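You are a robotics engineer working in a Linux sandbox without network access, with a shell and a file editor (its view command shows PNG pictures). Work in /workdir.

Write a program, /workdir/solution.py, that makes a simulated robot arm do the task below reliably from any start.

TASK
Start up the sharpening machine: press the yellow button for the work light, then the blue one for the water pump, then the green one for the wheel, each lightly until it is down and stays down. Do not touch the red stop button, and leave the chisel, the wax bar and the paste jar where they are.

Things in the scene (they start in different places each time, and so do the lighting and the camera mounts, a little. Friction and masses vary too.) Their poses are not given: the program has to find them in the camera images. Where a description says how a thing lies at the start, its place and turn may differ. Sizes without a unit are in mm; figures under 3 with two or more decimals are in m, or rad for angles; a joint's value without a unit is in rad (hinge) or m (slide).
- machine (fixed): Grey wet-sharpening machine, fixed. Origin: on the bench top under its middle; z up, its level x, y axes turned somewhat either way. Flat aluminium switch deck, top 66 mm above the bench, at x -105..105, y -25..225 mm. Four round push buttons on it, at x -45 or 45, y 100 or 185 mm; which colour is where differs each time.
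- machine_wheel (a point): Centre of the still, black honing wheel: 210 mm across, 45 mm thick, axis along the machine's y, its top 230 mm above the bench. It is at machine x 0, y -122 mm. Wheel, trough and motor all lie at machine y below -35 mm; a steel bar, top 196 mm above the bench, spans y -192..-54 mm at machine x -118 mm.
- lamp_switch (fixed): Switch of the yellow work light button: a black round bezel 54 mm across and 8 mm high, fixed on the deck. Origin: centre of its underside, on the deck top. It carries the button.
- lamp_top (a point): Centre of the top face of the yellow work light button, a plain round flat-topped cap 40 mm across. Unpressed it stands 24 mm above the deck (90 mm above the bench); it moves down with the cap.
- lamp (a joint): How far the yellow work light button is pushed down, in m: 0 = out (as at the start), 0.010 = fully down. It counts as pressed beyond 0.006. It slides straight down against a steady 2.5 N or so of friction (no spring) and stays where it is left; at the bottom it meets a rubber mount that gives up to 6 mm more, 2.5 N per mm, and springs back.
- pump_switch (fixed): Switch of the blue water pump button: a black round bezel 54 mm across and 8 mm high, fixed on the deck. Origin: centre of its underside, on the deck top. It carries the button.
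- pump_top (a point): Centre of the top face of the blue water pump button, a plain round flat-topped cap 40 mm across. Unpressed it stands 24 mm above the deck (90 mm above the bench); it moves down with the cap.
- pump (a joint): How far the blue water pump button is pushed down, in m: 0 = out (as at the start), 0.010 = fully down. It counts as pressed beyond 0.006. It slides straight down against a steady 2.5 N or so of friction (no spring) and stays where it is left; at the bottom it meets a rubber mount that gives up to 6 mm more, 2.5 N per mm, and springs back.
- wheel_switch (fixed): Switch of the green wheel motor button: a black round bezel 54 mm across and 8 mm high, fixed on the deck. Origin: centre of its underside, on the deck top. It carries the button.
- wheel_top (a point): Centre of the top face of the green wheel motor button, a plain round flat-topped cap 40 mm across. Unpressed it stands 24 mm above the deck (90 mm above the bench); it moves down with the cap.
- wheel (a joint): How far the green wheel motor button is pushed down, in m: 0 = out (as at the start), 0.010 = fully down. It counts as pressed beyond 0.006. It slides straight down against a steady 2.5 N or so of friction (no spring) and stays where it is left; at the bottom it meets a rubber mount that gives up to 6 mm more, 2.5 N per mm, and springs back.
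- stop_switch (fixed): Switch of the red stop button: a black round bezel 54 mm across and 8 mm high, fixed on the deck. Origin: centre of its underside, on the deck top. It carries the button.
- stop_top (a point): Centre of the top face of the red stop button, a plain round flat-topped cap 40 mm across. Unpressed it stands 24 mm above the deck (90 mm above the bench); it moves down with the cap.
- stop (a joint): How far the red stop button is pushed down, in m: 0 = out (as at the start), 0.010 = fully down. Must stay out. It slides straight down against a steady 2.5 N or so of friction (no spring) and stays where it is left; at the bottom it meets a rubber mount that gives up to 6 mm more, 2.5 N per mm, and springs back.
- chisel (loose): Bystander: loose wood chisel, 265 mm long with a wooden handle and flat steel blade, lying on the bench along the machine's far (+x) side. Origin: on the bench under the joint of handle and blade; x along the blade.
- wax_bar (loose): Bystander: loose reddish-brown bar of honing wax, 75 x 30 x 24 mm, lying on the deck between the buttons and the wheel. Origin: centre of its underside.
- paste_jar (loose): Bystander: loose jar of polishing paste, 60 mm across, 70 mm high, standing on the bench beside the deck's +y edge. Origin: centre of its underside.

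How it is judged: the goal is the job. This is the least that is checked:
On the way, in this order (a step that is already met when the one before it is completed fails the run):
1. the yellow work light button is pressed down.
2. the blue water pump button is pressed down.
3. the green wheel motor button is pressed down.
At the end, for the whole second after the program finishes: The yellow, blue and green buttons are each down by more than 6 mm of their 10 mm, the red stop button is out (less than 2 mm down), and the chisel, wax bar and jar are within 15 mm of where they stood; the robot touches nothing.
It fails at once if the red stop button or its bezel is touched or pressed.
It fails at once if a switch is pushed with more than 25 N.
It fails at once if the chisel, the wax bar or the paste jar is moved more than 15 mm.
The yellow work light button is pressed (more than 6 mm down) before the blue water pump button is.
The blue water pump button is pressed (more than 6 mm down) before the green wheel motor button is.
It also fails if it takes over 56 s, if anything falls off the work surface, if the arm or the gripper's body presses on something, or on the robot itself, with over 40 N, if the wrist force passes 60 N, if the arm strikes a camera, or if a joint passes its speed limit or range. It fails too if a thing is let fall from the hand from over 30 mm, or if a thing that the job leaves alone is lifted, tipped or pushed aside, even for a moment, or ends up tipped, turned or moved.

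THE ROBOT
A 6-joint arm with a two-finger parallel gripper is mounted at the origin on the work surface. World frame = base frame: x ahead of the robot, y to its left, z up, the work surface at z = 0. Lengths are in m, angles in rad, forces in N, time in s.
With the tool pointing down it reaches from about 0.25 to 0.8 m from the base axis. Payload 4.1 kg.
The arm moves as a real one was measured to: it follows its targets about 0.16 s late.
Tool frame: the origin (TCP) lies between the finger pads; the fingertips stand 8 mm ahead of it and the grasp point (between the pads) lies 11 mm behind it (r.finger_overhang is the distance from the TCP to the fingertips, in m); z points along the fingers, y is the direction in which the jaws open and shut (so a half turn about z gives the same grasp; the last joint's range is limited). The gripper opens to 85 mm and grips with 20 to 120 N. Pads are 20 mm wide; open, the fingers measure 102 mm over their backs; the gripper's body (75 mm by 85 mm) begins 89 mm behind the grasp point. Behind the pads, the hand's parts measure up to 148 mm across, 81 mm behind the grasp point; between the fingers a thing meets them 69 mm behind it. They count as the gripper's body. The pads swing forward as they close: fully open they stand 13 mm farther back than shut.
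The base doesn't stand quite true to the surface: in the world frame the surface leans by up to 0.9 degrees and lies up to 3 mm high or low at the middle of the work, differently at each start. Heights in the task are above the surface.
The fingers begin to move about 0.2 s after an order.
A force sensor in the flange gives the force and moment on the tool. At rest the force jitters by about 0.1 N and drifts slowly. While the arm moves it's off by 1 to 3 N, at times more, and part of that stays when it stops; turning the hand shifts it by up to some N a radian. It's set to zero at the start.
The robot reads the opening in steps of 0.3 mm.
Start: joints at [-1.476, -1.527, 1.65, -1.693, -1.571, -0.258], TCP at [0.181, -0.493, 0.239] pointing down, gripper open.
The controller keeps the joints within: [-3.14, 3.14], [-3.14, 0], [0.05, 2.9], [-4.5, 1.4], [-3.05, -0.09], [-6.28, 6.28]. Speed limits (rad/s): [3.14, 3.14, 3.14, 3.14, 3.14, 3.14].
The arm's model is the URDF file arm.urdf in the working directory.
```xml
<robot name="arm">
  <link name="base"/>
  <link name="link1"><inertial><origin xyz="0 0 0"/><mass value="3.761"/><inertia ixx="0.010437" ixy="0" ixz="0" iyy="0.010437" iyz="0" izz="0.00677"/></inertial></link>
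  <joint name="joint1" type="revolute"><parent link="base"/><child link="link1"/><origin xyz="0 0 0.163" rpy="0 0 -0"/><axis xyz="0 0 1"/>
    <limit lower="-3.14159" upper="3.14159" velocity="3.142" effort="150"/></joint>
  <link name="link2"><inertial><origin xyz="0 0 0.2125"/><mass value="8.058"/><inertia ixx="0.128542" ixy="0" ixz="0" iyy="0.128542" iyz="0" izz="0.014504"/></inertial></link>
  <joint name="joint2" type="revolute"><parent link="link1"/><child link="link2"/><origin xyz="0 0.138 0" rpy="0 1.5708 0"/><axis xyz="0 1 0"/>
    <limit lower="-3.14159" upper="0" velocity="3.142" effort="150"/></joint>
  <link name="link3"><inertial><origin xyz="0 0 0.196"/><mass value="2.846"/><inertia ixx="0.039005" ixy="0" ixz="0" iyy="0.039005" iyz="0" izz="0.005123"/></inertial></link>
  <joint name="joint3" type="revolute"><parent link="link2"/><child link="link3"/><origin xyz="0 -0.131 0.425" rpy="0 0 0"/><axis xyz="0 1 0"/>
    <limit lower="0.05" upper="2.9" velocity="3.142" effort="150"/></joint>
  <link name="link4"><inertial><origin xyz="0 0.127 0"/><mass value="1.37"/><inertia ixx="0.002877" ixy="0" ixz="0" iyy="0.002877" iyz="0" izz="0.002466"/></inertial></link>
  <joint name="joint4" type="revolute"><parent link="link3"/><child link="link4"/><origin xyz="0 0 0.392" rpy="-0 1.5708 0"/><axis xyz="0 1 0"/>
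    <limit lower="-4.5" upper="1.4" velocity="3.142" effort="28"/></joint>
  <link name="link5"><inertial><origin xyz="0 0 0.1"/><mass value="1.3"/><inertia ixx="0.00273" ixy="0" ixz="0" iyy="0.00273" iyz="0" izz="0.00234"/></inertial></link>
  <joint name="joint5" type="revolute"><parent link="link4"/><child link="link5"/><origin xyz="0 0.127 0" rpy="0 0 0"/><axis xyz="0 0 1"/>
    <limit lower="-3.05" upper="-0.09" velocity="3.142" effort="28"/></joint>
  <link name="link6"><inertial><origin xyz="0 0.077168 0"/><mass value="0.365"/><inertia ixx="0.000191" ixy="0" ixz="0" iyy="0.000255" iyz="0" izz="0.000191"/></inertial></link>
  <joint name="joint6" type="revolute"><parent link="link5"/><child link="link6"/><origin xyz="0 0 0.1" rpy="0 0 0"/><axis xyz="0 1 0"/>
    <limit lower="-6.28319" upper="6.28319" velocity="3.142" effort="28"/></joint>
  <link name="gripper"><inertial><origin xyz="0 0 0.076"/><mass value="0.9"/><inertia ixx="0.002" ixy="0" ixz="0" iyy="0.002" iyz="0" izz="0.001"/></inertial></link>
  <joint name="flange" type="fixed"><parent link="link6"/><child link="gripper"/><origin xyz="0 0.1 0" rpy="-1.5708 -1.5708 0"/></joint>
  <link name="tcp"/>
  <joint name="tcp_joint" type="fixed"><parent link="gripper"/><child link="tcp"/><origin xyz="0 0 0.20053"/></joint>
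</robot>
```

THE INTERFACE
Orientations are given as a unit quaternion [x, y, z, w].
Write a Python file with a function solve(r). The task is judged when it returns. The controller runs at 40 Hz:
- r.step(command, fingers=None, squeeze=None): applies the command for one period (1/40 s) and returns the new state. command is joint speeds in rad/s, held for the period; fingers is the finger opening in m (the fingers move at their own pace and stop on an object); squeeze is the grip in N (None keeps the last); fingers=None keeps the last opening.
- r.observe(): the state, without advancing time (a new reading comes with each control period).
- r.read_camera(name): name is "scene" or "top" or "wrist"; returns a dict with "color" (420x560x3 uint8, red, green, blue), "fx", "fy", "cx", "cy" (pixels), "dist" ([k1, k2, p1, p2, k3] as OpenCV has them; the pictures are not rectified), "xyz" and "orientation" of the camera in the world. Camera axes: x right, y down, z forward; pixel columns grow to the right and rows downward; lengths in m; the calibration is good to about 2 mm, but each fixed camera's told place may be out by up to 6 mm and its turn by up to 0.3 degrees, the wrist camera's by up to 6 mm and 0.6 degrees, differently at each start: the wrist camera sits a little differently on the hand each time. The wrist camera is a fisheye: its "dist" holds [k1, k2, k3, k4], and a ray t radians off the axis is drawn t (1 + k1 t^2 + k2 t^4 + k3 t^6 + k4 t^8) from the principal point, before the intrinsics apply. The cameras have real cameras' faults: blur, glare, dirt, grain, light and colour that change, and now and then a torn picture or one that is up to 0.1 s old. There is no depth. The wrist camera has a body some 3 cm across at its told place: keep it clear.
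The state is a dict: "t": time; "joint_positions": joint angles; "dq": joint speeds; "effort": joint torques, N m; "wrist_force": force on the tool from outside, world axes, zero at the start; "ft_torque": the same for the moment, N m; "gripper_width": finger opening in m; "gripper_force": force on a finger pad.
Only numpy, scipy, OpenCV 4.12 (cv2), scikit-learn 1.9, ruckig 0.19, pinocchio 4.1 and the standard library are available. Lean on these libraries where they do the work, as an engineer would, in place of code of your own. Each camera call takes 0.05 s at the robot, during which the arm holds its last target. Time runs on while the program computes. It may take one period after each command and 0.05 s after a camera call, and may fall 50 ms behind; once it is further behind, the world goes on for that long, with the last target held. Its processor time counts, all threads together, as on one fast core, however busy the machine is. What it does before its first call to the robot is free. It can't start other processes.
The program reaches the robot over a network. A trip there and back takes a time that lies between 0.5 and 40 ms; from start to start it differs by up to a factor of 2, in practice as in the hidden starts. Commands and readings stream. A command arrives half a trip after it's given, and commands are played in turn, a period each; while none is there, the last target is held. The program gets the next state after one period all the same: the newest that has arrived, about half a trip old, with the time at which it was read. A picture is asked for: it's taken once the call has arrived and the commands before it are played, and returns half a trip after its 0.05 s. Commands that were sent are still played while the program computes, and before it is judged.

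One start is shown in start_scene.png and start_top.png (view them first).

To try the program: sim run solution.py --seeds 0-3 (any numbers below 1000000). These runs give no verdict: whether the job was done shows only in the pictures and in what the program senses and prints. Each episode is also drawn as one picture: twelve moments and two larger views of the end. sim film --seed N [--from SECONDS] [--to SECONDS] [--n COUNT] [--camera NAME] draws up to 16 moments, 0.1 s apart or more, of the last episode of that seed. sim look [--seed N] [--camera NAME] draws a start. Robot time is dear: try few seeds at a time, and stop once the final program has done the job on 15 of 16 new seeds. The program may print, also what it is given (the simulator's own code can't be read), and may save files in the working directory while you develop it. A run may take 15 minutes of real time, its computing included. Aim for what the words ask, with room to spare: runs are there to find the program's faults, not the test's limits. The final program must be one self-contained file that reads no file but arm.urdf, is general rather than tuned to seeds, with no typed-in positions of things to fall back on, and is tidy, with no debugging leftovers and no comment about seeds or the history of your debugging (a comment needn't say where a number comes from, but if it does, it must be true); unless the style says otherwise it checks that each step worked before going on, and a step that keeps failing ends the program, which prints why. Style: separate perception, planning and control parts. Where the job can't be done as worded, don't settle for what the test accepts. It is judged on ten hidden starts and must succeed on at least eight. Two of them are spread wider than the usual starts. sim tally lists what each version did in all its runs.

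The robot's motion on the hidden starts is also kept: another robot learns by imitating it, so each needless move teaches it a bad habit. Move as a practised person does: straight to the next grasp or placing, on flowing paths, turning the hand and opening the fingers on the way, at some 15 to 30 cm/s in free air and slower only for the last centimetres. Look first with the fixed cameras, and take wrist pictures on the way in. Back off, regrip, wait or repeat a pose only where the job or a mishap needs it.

View /workdir/start_scene.png

View /workdir/start_top.png

```bash
cd /workdir; ls -la; sim --help; sim run --help; sim look --help; sim film --help; nproc
```

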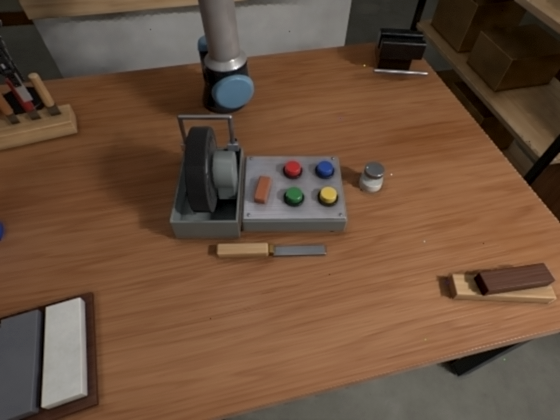

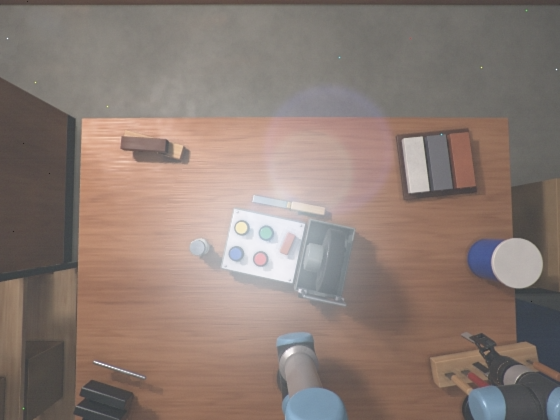

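```text
total 500
drwxr-xr-x  3 agent agent   4096 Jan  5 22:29 .
drwxr-xr-x 23 root  root    4096 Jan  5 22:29 ..
-rw-r--r--  1 agent agent   2854 Jan  1  1970 arm.urdf
drwxr-xr-x  2 agent agent   4096 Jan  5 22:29 pics
-rw-r--r--  1 agent agent 249266 Jan  1  1970 start_scene.png
-rw-r--r--  1 agent agent 243689 Jan  1  1970 start_top.png
usage: sim [-h] {run,look,film,tally} ...

positional arguments:
  {run,look,film,tally}

options:
  -h, --help            show this help message and exit
usage: sim run [-h] [--seeds SEEDS] [--film] program

positional arguments:
  program

options:
  -h, --help     show this help message and exit
  --seeds SEEDS
  --film
usage: sim look [-h] [--seed SEED] [--camera CAMERA]

options:
  -h, --help       show this help message and exit
  --seed SEED
  --camera CAMERA
usage: sim film [-h] [--seed SEED] [--from START] [--to STOP] [--n N]
                [--camera CAMERA]

options:
  -h, --help       show this help message and exit
  --seed SEED
  --from START
  --to STOP
  --n N
  --camera CAMERA
4
```

```bash
cd /workdir; mkdir -p data; cat > cap.py <<'E'
import pickle, time, os, numpy as np
def solve(r):
    d={n:r.read_camera(n) for n in ("scene","top","wrist")}
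    d['state']=r.observe()
    print(r.finger_overhang, [a for a in dir(r) if not a.startswith('_')])
    for n in ("scene","top","wrist"):
        print(n,{k:np.round(v,4).tolist() for k,v in d[n].items() if k!='color'})
    print(d['state'])
    name='data/cap_%d.pkl'%int(abs(d['top']['xyz'][0])*1e7)
    print(name)
    pickle.dump(d,open(name,'wb'))
E
sim run cap.py --seeds 0-5; ls data pics
```

```text
seed 0: ran (1.51 s)
  peaks (forces smoothed over 0.04 s; joint_speed as a share of its limit): {'wrist_N': 0.02, 'joint_speed': 0.0}
  printed:
    0.008 ['MotionError', 'finger_overhang', 'observe', 'read_camera', 'step']
    scene {'fx': 370.055, 'fy': 370.055, 'cx': 279.5, 'cy': 209.5, 'dist': [-0.05, 0.06, 0.0, 0.0, 0.0], 'xyz': [1.0738, -0.0591, 0.8228], 'orientation': [0.7511, 0.5862, -0.1816, -0.2433]}
    top {'fx': 343.7175, 'fy': 343.1925, 'cx': 281.565, 'cy': 212.7812, 'dist': [-0.0536, 0.0599, 0.0004, 0.0013, -0.0205], 'xyz': [0.5191, 0.056, 1.2391], 'orientation': [-0.7041, 0.7094, -0.0196, 0.0238]}
    wrist {'fx': 366.8875, 'fy': 366.625, 'cx': 279.5, 'cy': 209.5, 'dist': [-0.012, 0.0, 0.0, 0.0], 'xyz': [0.1972, -0.5647, 0.4198], 'orientation': [-0.1742, 0.9771, 0.1206, -0.0211]}
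    {'t': 0.2, 'joint_positions': array([-1.47606 , -1.527072,  1.649556, -1.693224, -1.570788, -0.258132]), 'dq': array([-0.00146431, -0.00135876, -0.00306622,  0.00087676, -0.00149632,
            0.00135398]), 'effort': array([-1.42445580e-01, -2.44850895e+01, -2.29949218e+01, -2.52460884e+00,
            8.68834485e-04, -9.01278715e-04]), 'wrist_force': array([-0.24653277, -0.07528065, -0.29618998]), 'ft_torque': array([ 0.00435817, -0.00346811,  0.0158888 ]), 'gripper_force': 0.0, 'gripper_width': 0.085362}
    data/cap_5190984.pkl
seed 1: ran (1.52 s)
  peaks (forces smoothed over 0.04 s; joint_speed as a share of its limit): {'wrist_N': 0.03, 'joint_speed': 0.0}
  printed:
    0.008 ['MotionError', 'finger_overhang', 'observe', 'read_camera', 'step']
    scene {'fx': 370.055, 'fy': 370.055, 'cx': 279.5, 'cy': 209.5, 'dist': [-0.05, 0.06, 0.0, 0.0, 0.0], 'xyz': [1.086, -0.073, 0.7767], 'orientation': [0.7624, 0.5609, -0.1903, -0.2608]}
    top {'fx': 343.7175, 'fy': 343.1925, 'cx': 281.565, 'cy': 212.7812, 'dist': [-0.0536, 0.0599, 0.0004, 0.0013, -0.0205], 'xyz': [0.5169, 0.078, 1.2583], 'orientation': [-0.6996, 0.7139, -0.0208, 0.0211]}
    wrist {'fx': 366.8875, 'fy': 366.625, 'cx': 279.5, 'cy': 209.5, 'dist': [-0.012, 0.0, 0.0, 0.0], 'xyz': [0.1972, -0.5647, 0.4198], 'orientation': [-0.1742, 0.9771, 0.1206, -0.0211]}
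    {'t': 0.2083, 'joint_positions': array([-1.476108, -1.527084,  1.64958 , -1.6932  , -1.570788, -0.258144]), 'dq': array([ 0.0010764 ,  0.00039182,  0.00092975, -0.00063869, -0.00019056,
           -0.00011616]), 'effort': array([ 3.12250454e-01, -2.48071316e+01, -2.29671649e+01, -2.51175478e+00,
            2.29754347e-02, -4.68598746e-03]), 'wrist_force': array([-0.12529013,  0.02333312, -0.026277  ]), 'ft_torque': array([ 0.0099402 , -0.00664609, -0.00029006]), 'gripper_force': 0.0, 'gripper_width': 0.085362}
    data/cap_5169023.pkl
seed 2: ran (1.52 s)
  peaks (forces smoothed over 0.04 s; joint_speed as a share of its limit): {'wrist_N': 0.02, 'joint_speed': 0.0}
  printed:
    0.008 ['MotionError', 'finger_overhang', 'observe', 'read_camera', 'step']
    scene {'fx': 370.055, 'fy': 370.055, 'cx': 279.5, 'cy': 209.5, 'dist': [-0.05, 0.06, 0.0, 0.0, 0.0], 'xyz': [1.0907, -0.0545, 0.8065], 'orientation': [0.7472, 0.5905, -0.1896, -0.2389]}
    top {'fx': 343.7175, 'fy': 343.1925, 'cx': 281.565, 'cy': 212.7812, 'dist': [-0.0536, 0.0599, 0.0004, 0.0013, -0.0205], 'xyz': [0.5094, 0.0808, 1.2622], 'orientation': [0.712, -0.7013, 0.0299, -0.0194]}
    wrist {'fx': 366.8875, 'fy': 366.625, 'cx': 279.5, 'cy': 209.5, 'dist': [-0.012, 0.0, 0.0, 0.0], 'xyz': [0.1972, -0.5647, 0.4198], 'orientation': [-0.1742, 0.9771, 0.1206, -0.0211]}
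    {'t': 0.2083, 'joint_positions': array([-1.476084, -1.527096,  1.649592, -1.693224, -1.570788, -0.258096]), 'dq': array([ 0.00037848,  0.00113395,  0.00035166,  0.00040957, -0.00078677,
           -0.00014685]), 'effort': array([-2.47777244e-01, -2.44119946e+01, -2.30102694e+01, -2.53073184e+00,
           -6.42544246e-03, -1.17792863e-03]), 'wrist_force': array([-0.00173528, -0.06382141, -0.02329437]), 'ft_torque': array([-0.00776249,  0.00705319,  0.00425203]), 'gripper_force': 0.0, 'gripper_width': 0.085362}
    data/cap_5093691.pkl
seed 3: ran (1.54 s)
  peaks (forces smoothed over 0.04 s; joint_speed as a share of its limit): {'wrist_N': 0.02, 'joint_speed': 0.0}
  printed:
    0.008 ['MotionError', 'finger_overhang', 'observe', 'read_camera', 'step']
    scene {'fx': 370.055, 'fy': 370.055, 'cx': 279.5, 'cy': 209.5, 'dist': [-0.05, 0.06, 0.0, 0.0, 0.0], 'xyz': [1.08, -0.065, 0.8129], 'orientation': [0.7541, 0.5845, -0.1822, -0.2377]}
    top {'fx': 343.7175, 'fy': 343.1925, 'cx': 281.565, 'cy': 212.7812, 'dist': [-0.0536, 0.0599, 0.0004, 0.0013, -0.0205], 'xyz': [0.5069, 0.0717, 1.2605], 'orientation': [0.715, -0.6986, 0.0135, -0.0232]}
    wrist {'fx': 366.8875, 'fy': 366.625, 'cx': 279.5, 'cy': 209.5, 'dist': [-0.012, 0.0, 0.0, 0.0], 'xyz': [0.1972, -0.5647, 0.4198], 'orientation': [-0.1742, 0.9771, 0.1206, -0.0211]}
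    {'t': 0.225, 'joint_positions': array([-1.476132, -1.527096,  1.649616, -1.693176, -1.57086 , -0.258048]), 'dq': array([-0.00082629, -0.00134294,  0.00183554,  0.00078265,  0.00059502,
           -0.00022922]), 'effort': array([-4.26631428e-01, -2.47028535e+01, -2.29766527e+01, -2.51897229e+00,
           -2.55140132e-02,  3.82829256e-03]), 'wrist_force': array([-0.14303576, -0.30425654, -0.16794617]), 'ft_torque': array([ 0.00217822, -0.00500816, -0.00840529]), 'gripper_force': 0.0, 'gripper_width': 0.085362}
    data/cap_5069400.pkl
seed 4: ran (1.53 s)
  peaks (forces smoothed over 0.04 s; joint_speed as a share of its limit): {'wrist_N': 0.02, 'joint_speed': 0.0}
  printed:
    0.008 ['MotionError', 'finger_overhang', 'observe', 'read_camera', 'step']
    scene {'fx': 370.055, 'fy': 370.055, 'cx': 279.5, 'cy': 209.5, 'dist': [-0.05, 0.06, 0.0, 0.0, 0.0], 'xyz': [1.0968, -0.0343, 0.8068], 'orientation': [0.7488, 0.5781, -0.2027, -0.253]}
    top {'fx': 343.7175, 'fy': 343.1925, 'cx': 281.565, 'cy': 212.7812, 'dist': [-0.0536, 0.0599, 0.0004, 0.0013, -0.0205], 'xyz': [0.5135, 0.0672, 1.2646], 'orientation': [0.7108, -0.7026, 0.019, -0.0282]}
    wrist {'fx': 366.8875, 'fy': 366.625, 'cx': 279.5, 'cy': 209.5, 'dist': [-0.012, 0.0, 0.0, 0.0], 'xyz': [0.1972, -0.5647, 0.4198], 'orientation': [-0.1742, 0.9771, 0.1206, -0.0211]}
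    {'t': 0.225, 'joint_positions': array([-1.476132, -1.527084,  1.649616, -1.693224, -1.570776, -0.258096]), 'dq': array([ 2.64491886e-04,  2.14868234e-05,  1.85506163e-04,  2.00939732e-03,
           -3.01751744e-03, -9.18974754e-04]), 'effort': array([ 2.62473673e-01, -2.48981959e+01, -2.29571186e+01, -2.51542070e+00,
            1.71197413e-02, -3.53511946e-03]), 'wrist_force': array([0.16474329, 0.04733493, 0.15597774]), 'ft_torque': array([ 0.00898244, -0.01025061,  0.00213708]), 'gripper_force': 0.0, 'gripper_width': 0.085362}
    data/cap_5134615.pkl
seed 5: ran (1.5 s)
  peaks (forces smoothed over 0.04 s; joint_speed as a share of its limit): {'wrist_N': 0.03, 'joint_speed': 0.0}
  printed:
    0.008 ['MotionError', 'finger_overhang', 'observe', 'read_camera', 'step']
    scene {'fx': 370.055, 'fy': 370.055, 'cx': 279.5, 'cy': 209.5, 'dist': [-0.05, 0.06, 0.0, 0.0, 0.0], 'xyz': [1.0801, -0.0748, 0.8043], 'orientation': [0.7513, 0.5843, -0.1783, -0.2495]}
    top {'fx': 343.7175, 'fy': 343.1925, 'cx': 281.565, 'cy': 212.7812, 'dist': [-0.0536, 0.0599, 0.0004, 0.0013, -0.0205], 'xyz': [0.5116, 0.0727, 1.2479], 'orientation': [-0.7011, 0.7125, -0.0218, 0.0181]}
    wrist {'fx': 366.8875, 'fy': 366.625, 'cx': 279.5, 'cy': 209.5, 'dist': [-0.012, 0.0, 0.0, 0.0], 'xyz': [0.1972, -0.5647, 0.4198], 'orientation': [-0.1742, 0.9771, 0.1206, -0.0211]}
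    {'t': 0.1917, 'joint_positions': array([-1.476096, -1.52712 ,  1.64958 , -1.693224, -1.570812, -0.258072]), 'dq': array([-0.00094354,  0.00127657,  0.00158115, -0.00171729, -0.00128916,
           -0.00095718]), 'effort': array([-2.26336375e-01, -2.42971343e+01, -2.30171517e+01, -2.53372981e+00,
            1.01137282e-03, -1.29903900e-04]), 'wrist_force': array([0.28290392, 0.03009729, 0.07021395]), 'ft_torque': array([-0.01095338,  0.01393057,  0.00669741]), 'gripper_force': 0.0, 'gripper_width': 0.085362}
    data/cap_5115708.pkl
6 run
data:
cap_5069400.pkl
cap_5093691.pkl
cap_5115708.pkl
cap_5134615.pkl
cap_5169023.pkl
cap_5190984.pkl

pics:
```

```bash
cd /workdir; cat > mont.py <<'E'
import pickle,glob,cv2,numpy as np
rows=[]
for f in sorted(glob.glob('data/cap_*.pkl')):
    d=pickle.load(open(f,'rb'))
    rows.append(np.hstack([d[n]['color'] for n in ('scene','top')]))
m=np.hstack([np.vstack(rows[:3]),np.vstack(rows[3:6])])
cv2.imwrite('m.png',m[...,::-1]); cv2.imwrite('w.png',d['wrist']['color'][...,::-1])
E
python3 mont.py; sim look --seed 7; sim look --seed 7 --camera top; ls pics
```

View /workdir/m.png

View /workdir/w.png

```text
picture: /workdir/pics/look_1.png
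picture: /workdir/pics/look_2.png
look_1.png
look_2.png
```

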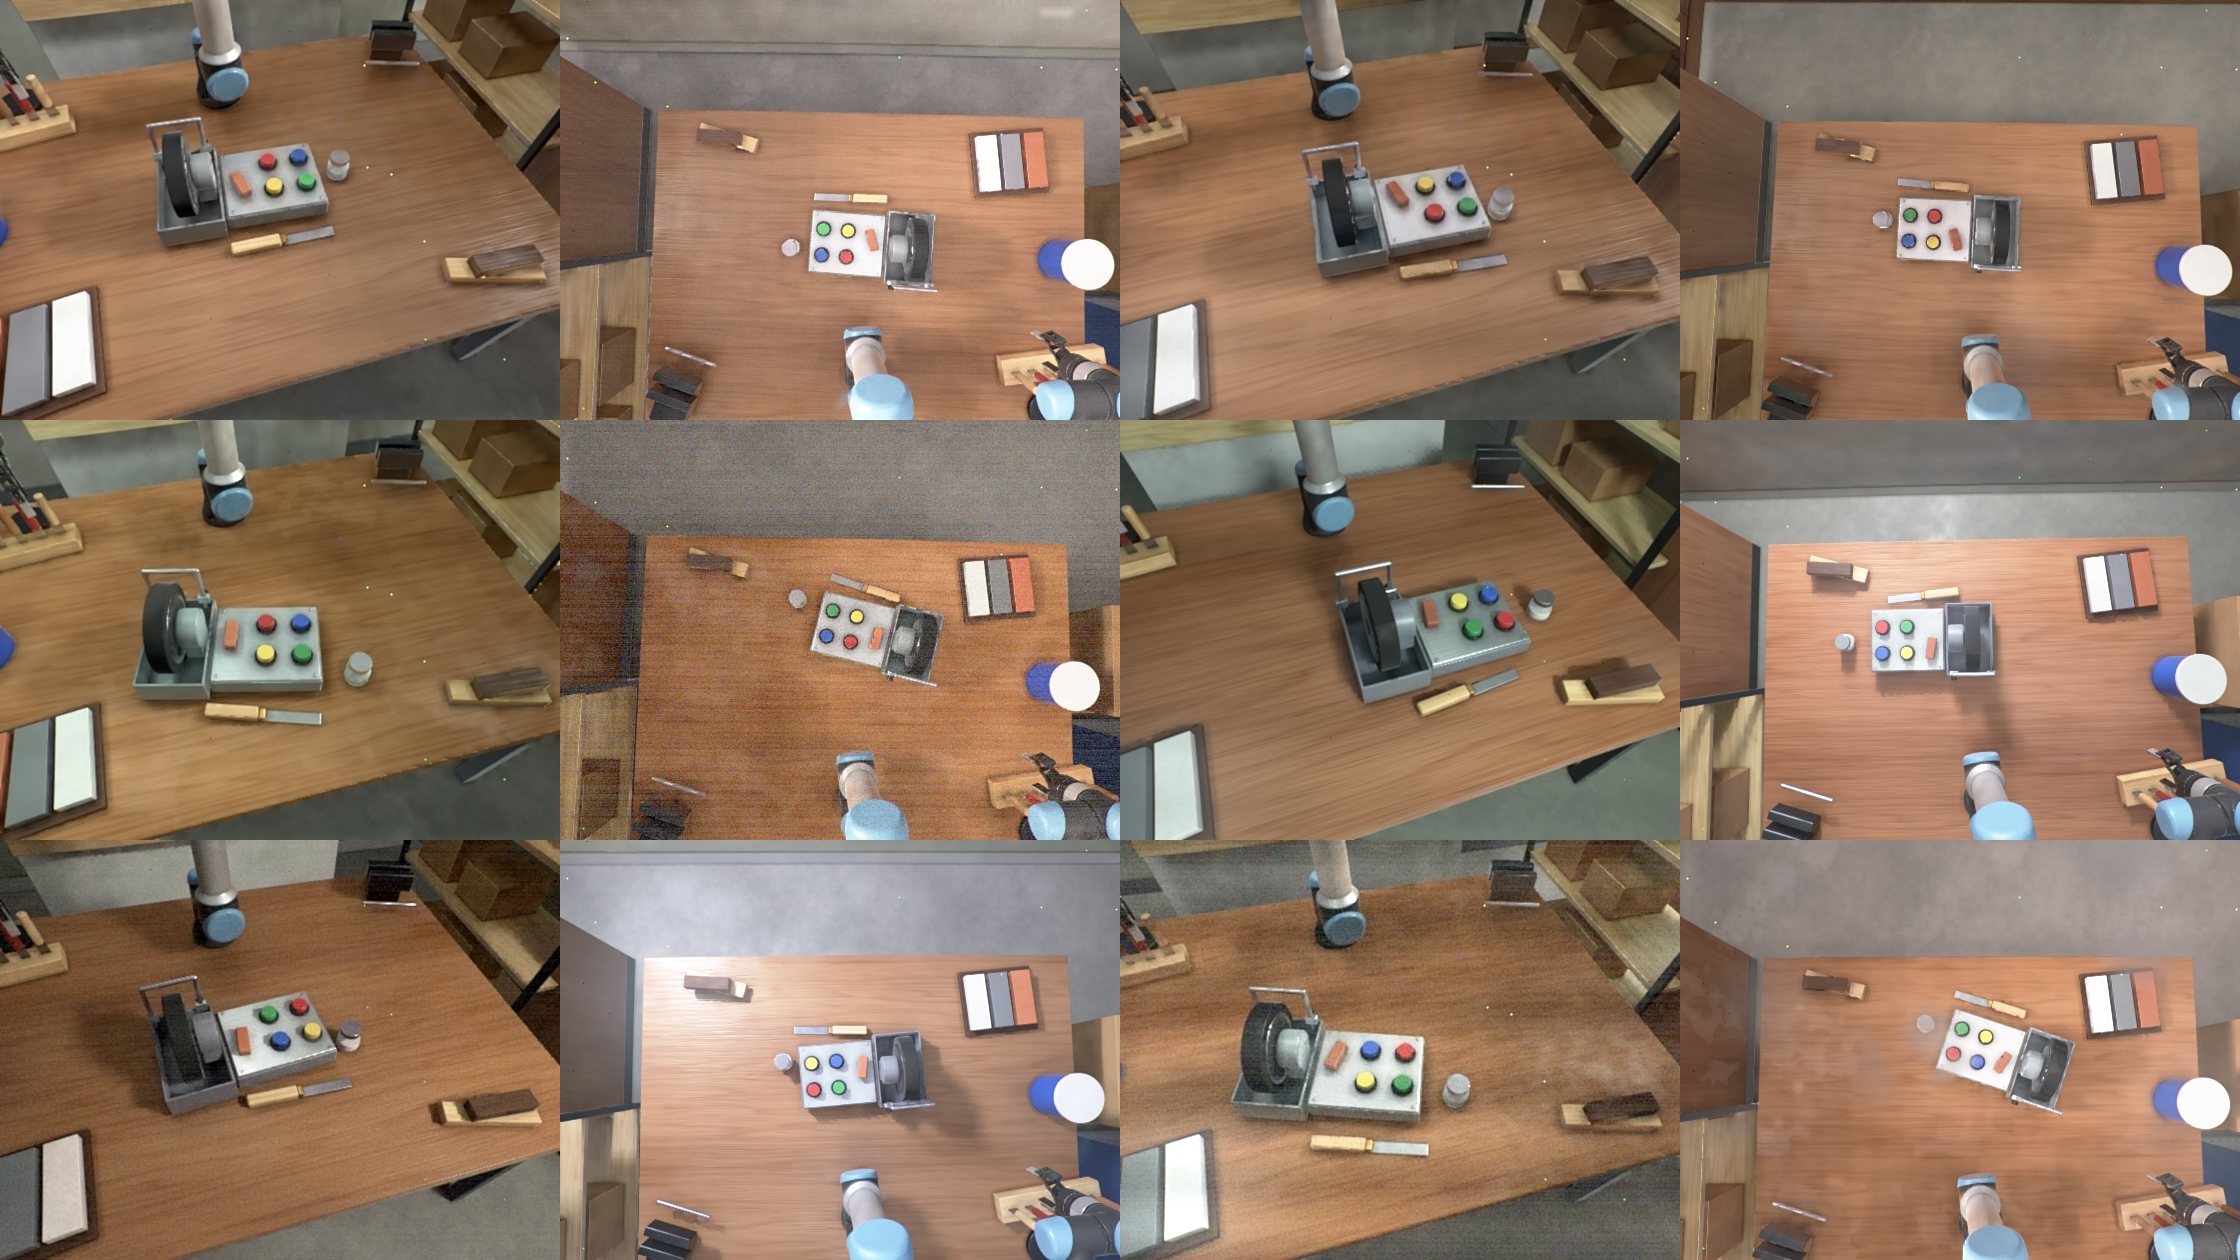

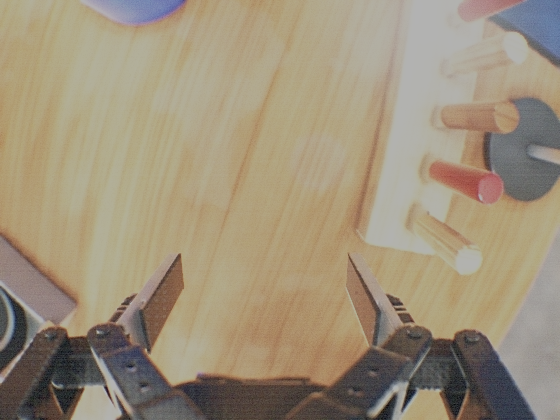

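```bash
cd /workdir; cat > solution.py <<'E'
"""Start the sharpening machine: press the yellow, the blue and the green button.

Perception finds the four caps with the two fixed cameras, planning lays smooth
paths from cap to cap, and control follows them and presses by feel with the
shut fingertips. Units are m, rad, N and s; paths are those of the fingertips.
"""
import itertools
from dataclasses import dataclass

import cv2
import numpy as np
import pinocchio as pin
from scipy.interpolate import BPoly
from scipy.spatial.transform import Rotation

cv2.setNumThreads(1)

PRESS_ORDER = ("yellow", "blue", "green")
PERIOD = 1 / 40
UP = np.array([0.0, 0.0, 1.0])

# The machine, in its own frame.
SOCKETS = np.array([[-0.045, 0.100], [0.045, 0.100], [0.045, 0.185], [-0.045, 0.185]])
CAP_RADIUS = 0.020
CAP_TOP = 0.090
CAP_TRAVEL = 0.010
TOWER = np.array([[-0.130, -0.210, 0.0], [0.130, -0.035, 0.230]])  # box round wheel, motor, bar


class StepFailed(Exception):
    """A step of the job could not be done."""


# ---------------------------------------------------------------- perception

MAP_ORIGIN = np.array([0.15, -0.50])    # overhead map of the bench within reach
MAP_SIZE = (0.75, 1.10)
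MAP_CELL = 0.0025
MAP_HEIGHT = CAP_TOP - 0.004            # a slanted view also shows a cap's coloured side
MIN_COLOUR = 6.0                        # grey levels by which a cap must stand out
MAX_MISFIT = 0.007
MAX_DISAGREEMENT = 0.030


@dataclass
class Panel:
    """The machine's pose on the bench and the socket that each colour sits in."""
    origin: np.ndarray
    yaw: float
    sockets: dict
    contrast: float = 0.0

    @property
    def rotation(self):
        return Rotation.from_euler("z", self.yaw).as_matrix()

    def cap(self, colour):
        """Centre of the top face of the unpressed cap, in the world."""
        return self.origin + self.rotation @ np.append(SOCKETS[self.sockets[colour]], CAP_TOP)

    def to_machine(self, points):
        return (points - self.origin) @ self.rotation


def overhead_map(shot):
    """Resample a picture onto the plane of the caps; rows run along x, columns along y."""
    xs, ys = (start + np.arange(0, size, MAP_CELL) for start, size in zip(MAP_ORIGIN, MAP_SIZE))
    corner = np.append(MAP_ORIGIN, MAP_HEIGHT) - shot["xyz"]
    cell_to_world = np.column_stack([[0, MAP_CELL, 0], [MAP_CELL, 0, 0], corner])
    cell_to_ray = Rotation.from_quat(shot["orientation"]).as_matrix().T @ cell_to_world
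    intrinsics = np.array([[shot["fx"], 0, shot["cx"]], [0, shot["fy"], shot["cy"]], [0, 0, 1]])
    u, v = cv2.initUndistortRectifyMap(intrinsics, np.asarray(shot["dist"], float),
                                       np.linalg.inv(cell_to_ray), np.eye(3),
                                       (len(ys), len(xs)), cv2.CV_32FC1)
    return cv2.remap(shot["color"], u, v, cv2.INTER_LINEAR)


def colour_strengths(image):
    """How strongly each cell shows each cap colour; grey gives zero."""
    red, green, blue = cv2.split(cv2.GaussianBlur(image.astype(np.float32), (0, 0), 1.0))
    return {"yellow": np.minimum(red, green) - blue - 0.5 * np.abs(red - green),
            "blue": blue - np.maximum(red, green),
            "green": green - 0.5 * (red + np.maximum(red, blue)) - np.maximum(blue - green, 0),
            "red": red - np.maximum(green, blue) - 0.5 * np.abs(green - blue)}


def ring_kernel(inner, outer):
    """Averaging kernel over the map cells between two radii."""
    half = int(outer / MAP_CELL)
    radius = MAP_CELL * np.hypot(*np.mgrid[-half:half + 1, -half:half + 1])
    mask = ((radius >= inner) & (radius <= outer)).astype(np.float32)
    return mask / mask.sum()


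def find_spots(strength, count=6):
    """The clearest cap-sized spots of one colour, as (world xy, contrast)."""
    inside = cv2.filter2D(strength, -1, ring_kernel(0, 0.8 * CAP_RADIUS))
    around = cv2.filter2D(strength, -1, ring_kernel(1.3 * CAP_RADIUS, 2 * CAP_RADIUS))
    contrast = inside - np.maximum(around, -MIN_COLOUR)
    is_peak = (contrast == cv2.dilate(contrast, np.ones((17, 17)))) & (contrast > MIN_COLOUR)
    peaks = sorted(map(tuple, np.argwhere(is_peak)), key=lambda peak: -contrast[peak])
    half = int(1.5 * CAP_RADIUS / MAP_CELL)
    spots = []
    for peak in peaks[:count]:
        low, high = np.maximum(np.subtract(peak, half), 0), np.add(peak, half + 1)
        patch = strength[low[0]:high[0], low[1]:high[1]]
        cells = np.argwhere(patch > inside[peak] - 0.5 * contrast[peak])
        spots.append((MAP_ORIGIN + MAP_CELL * (low + cells.mean(axis=0)), contrast[peak]))
    return spots


def fit_sockets(points):
    """Fit the socket pattern to four points: (origin, yaw, socket of each point, misfit).

    The pattern is nearly square, so of its four quarter turns the one is taken
    that leaves the machine's axes nearest to the world's.
    """
    seen = points @ [1, 1j]
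    model = SOCKETS @ [1, 1j]
    spokes = seen - seen.mean()
    rank = np.argsort(np.argsort(np.angle(spokes)))
    choices = [(rank + quarter) % 4 for quarter in range(4)]
    yaws = [np.angle(np.vdot(model[choice] - model.mean(), spokes)) for choice in choices]
    best = np.argmin(np.abs(yaws))
    offsets = seen - np.exp(1j * yaws[best]) * model[choices[best]]
    origin = offsets.mean()
    return (np.array([origin.real, origin.imag, 0.0]), yaws[best], choices[best],
            np.abs(offsets - origin).max())


def detect_panel(shot):
    """The clearest set of four coloured spots that lie as the sockets do, or None."""
    spots = {colour: find_spots(strength)
             for colour, strength in colour_strengths(overhead_map(shot)).items()}
    span = np.linalg.norm(np.ptp(SOCKETS, axis=0)) + 2 * MAX_MISFIT
    panels = []
    for four in itertools.product(*spots.values()):
        points, contrasts = map(np.array, zip(*four))
        if np.ptp(points, axis=0).max() > span:
            continue
        origin, yaw, sockets, misfit = fit_sockets(points)
        if misfit < MAX_MISFIT:
            panels.append(Panel(origin, yaw, dict(zip(spots, sockets)), contrasts.sum()))
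    return max(panels, key=lambda panel: panel.contrast, default=None)
E
cat > tp.py <<'E'
import pickle,glob,cv2,numpy as np,time
from solution import *
tiles=[]
for f in sorted(glob.glob('data/cap_*.pkl')):
    d=pickle.load(open(f,'rb')); P=[];col=[]
    for n in ('scene','top'):
        t=time.process_time();p=detect_panel(d[n]);t=time.process_time()-t;P.append(p)
        m=overhead_map(d[n]); c=np.mean([p.cap(k) for k in p.sockets],0)
        i,j=((c[:2]-MAP_ORIGIN)/MAP_CELL).astype(int)
        im=cv2.resize(m[i-40:i+40,j-40:j+40],None,fx=4,fy=4,interpolation=cv2.INTER_CUBIC)
        for k in p.sockets:
            a,b=((p.cap(k)[:2]-MAP_ORIGIN)/MAP_CELL-[i-40,j-40]+.5)*4
            cv2.circle(im,(int(b),int(a)),32,(255,255,255),1);cv2.putText(im,k[0],(int(b)-4,int(a)+4),0,.5,(0,0,0))
        col.append(im)
        print(n,np.round(c,4),round(np.degrees(p.yaw),1),round(p.contrast),round(t,3))
    print('  diff',np.round(1e3*np.mean([P[0].cap(k)-P[1].cap(k) for k in p.sockets],0),1))
    tiles.append(np.vstack(col))
cv2.imwrite('m.png',np.hstack(tiles)[...,::-1])
E
python3 tp.py
```

View /workdir/m.png

```text
scene [0.4714 0.1129 0.09  ] -2.7 324 0.049
top [0.4655 0.1111 0.09  ] -3.1 365 0.039
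  diff [ 5.9  1.8 -0. ]
scene [0.611  0.0679 0.09  ] -12.4 341 0.042
top [0.6163 0.0654 0.09  ] -13.1 353 0.043
  diff [-5.3  2.5  0. ]
scene [0.505  0.1214 0.09  ] 5.4 289 0.045
top [0.5025 0.124  0.09  ] 4.4 358 0.039
  diff [ 2.5 -2.6 -0. ]
scene [0.5333 0.2244 0.09  ] -2.5 275 0.045
top [0.5379 0.2223 0.09  ] -2.2 290 0.039
  diff [-4.6  2.1  0. ]
scene [0.5789 0.2991 0.09  ] -0.0 348 0.046
top [0.5681 0.3103 0.09  ] 0.1 335 0.039
  diff [ 10.8 -11.1   0. ]
scene [0.6044 0.0356 0.09  ] -18.7 355 0.044
top [0.6169 0.0362 0.09  ] -19.3 336 0.039
  diff [-12.5  -0.5   0. ]
```

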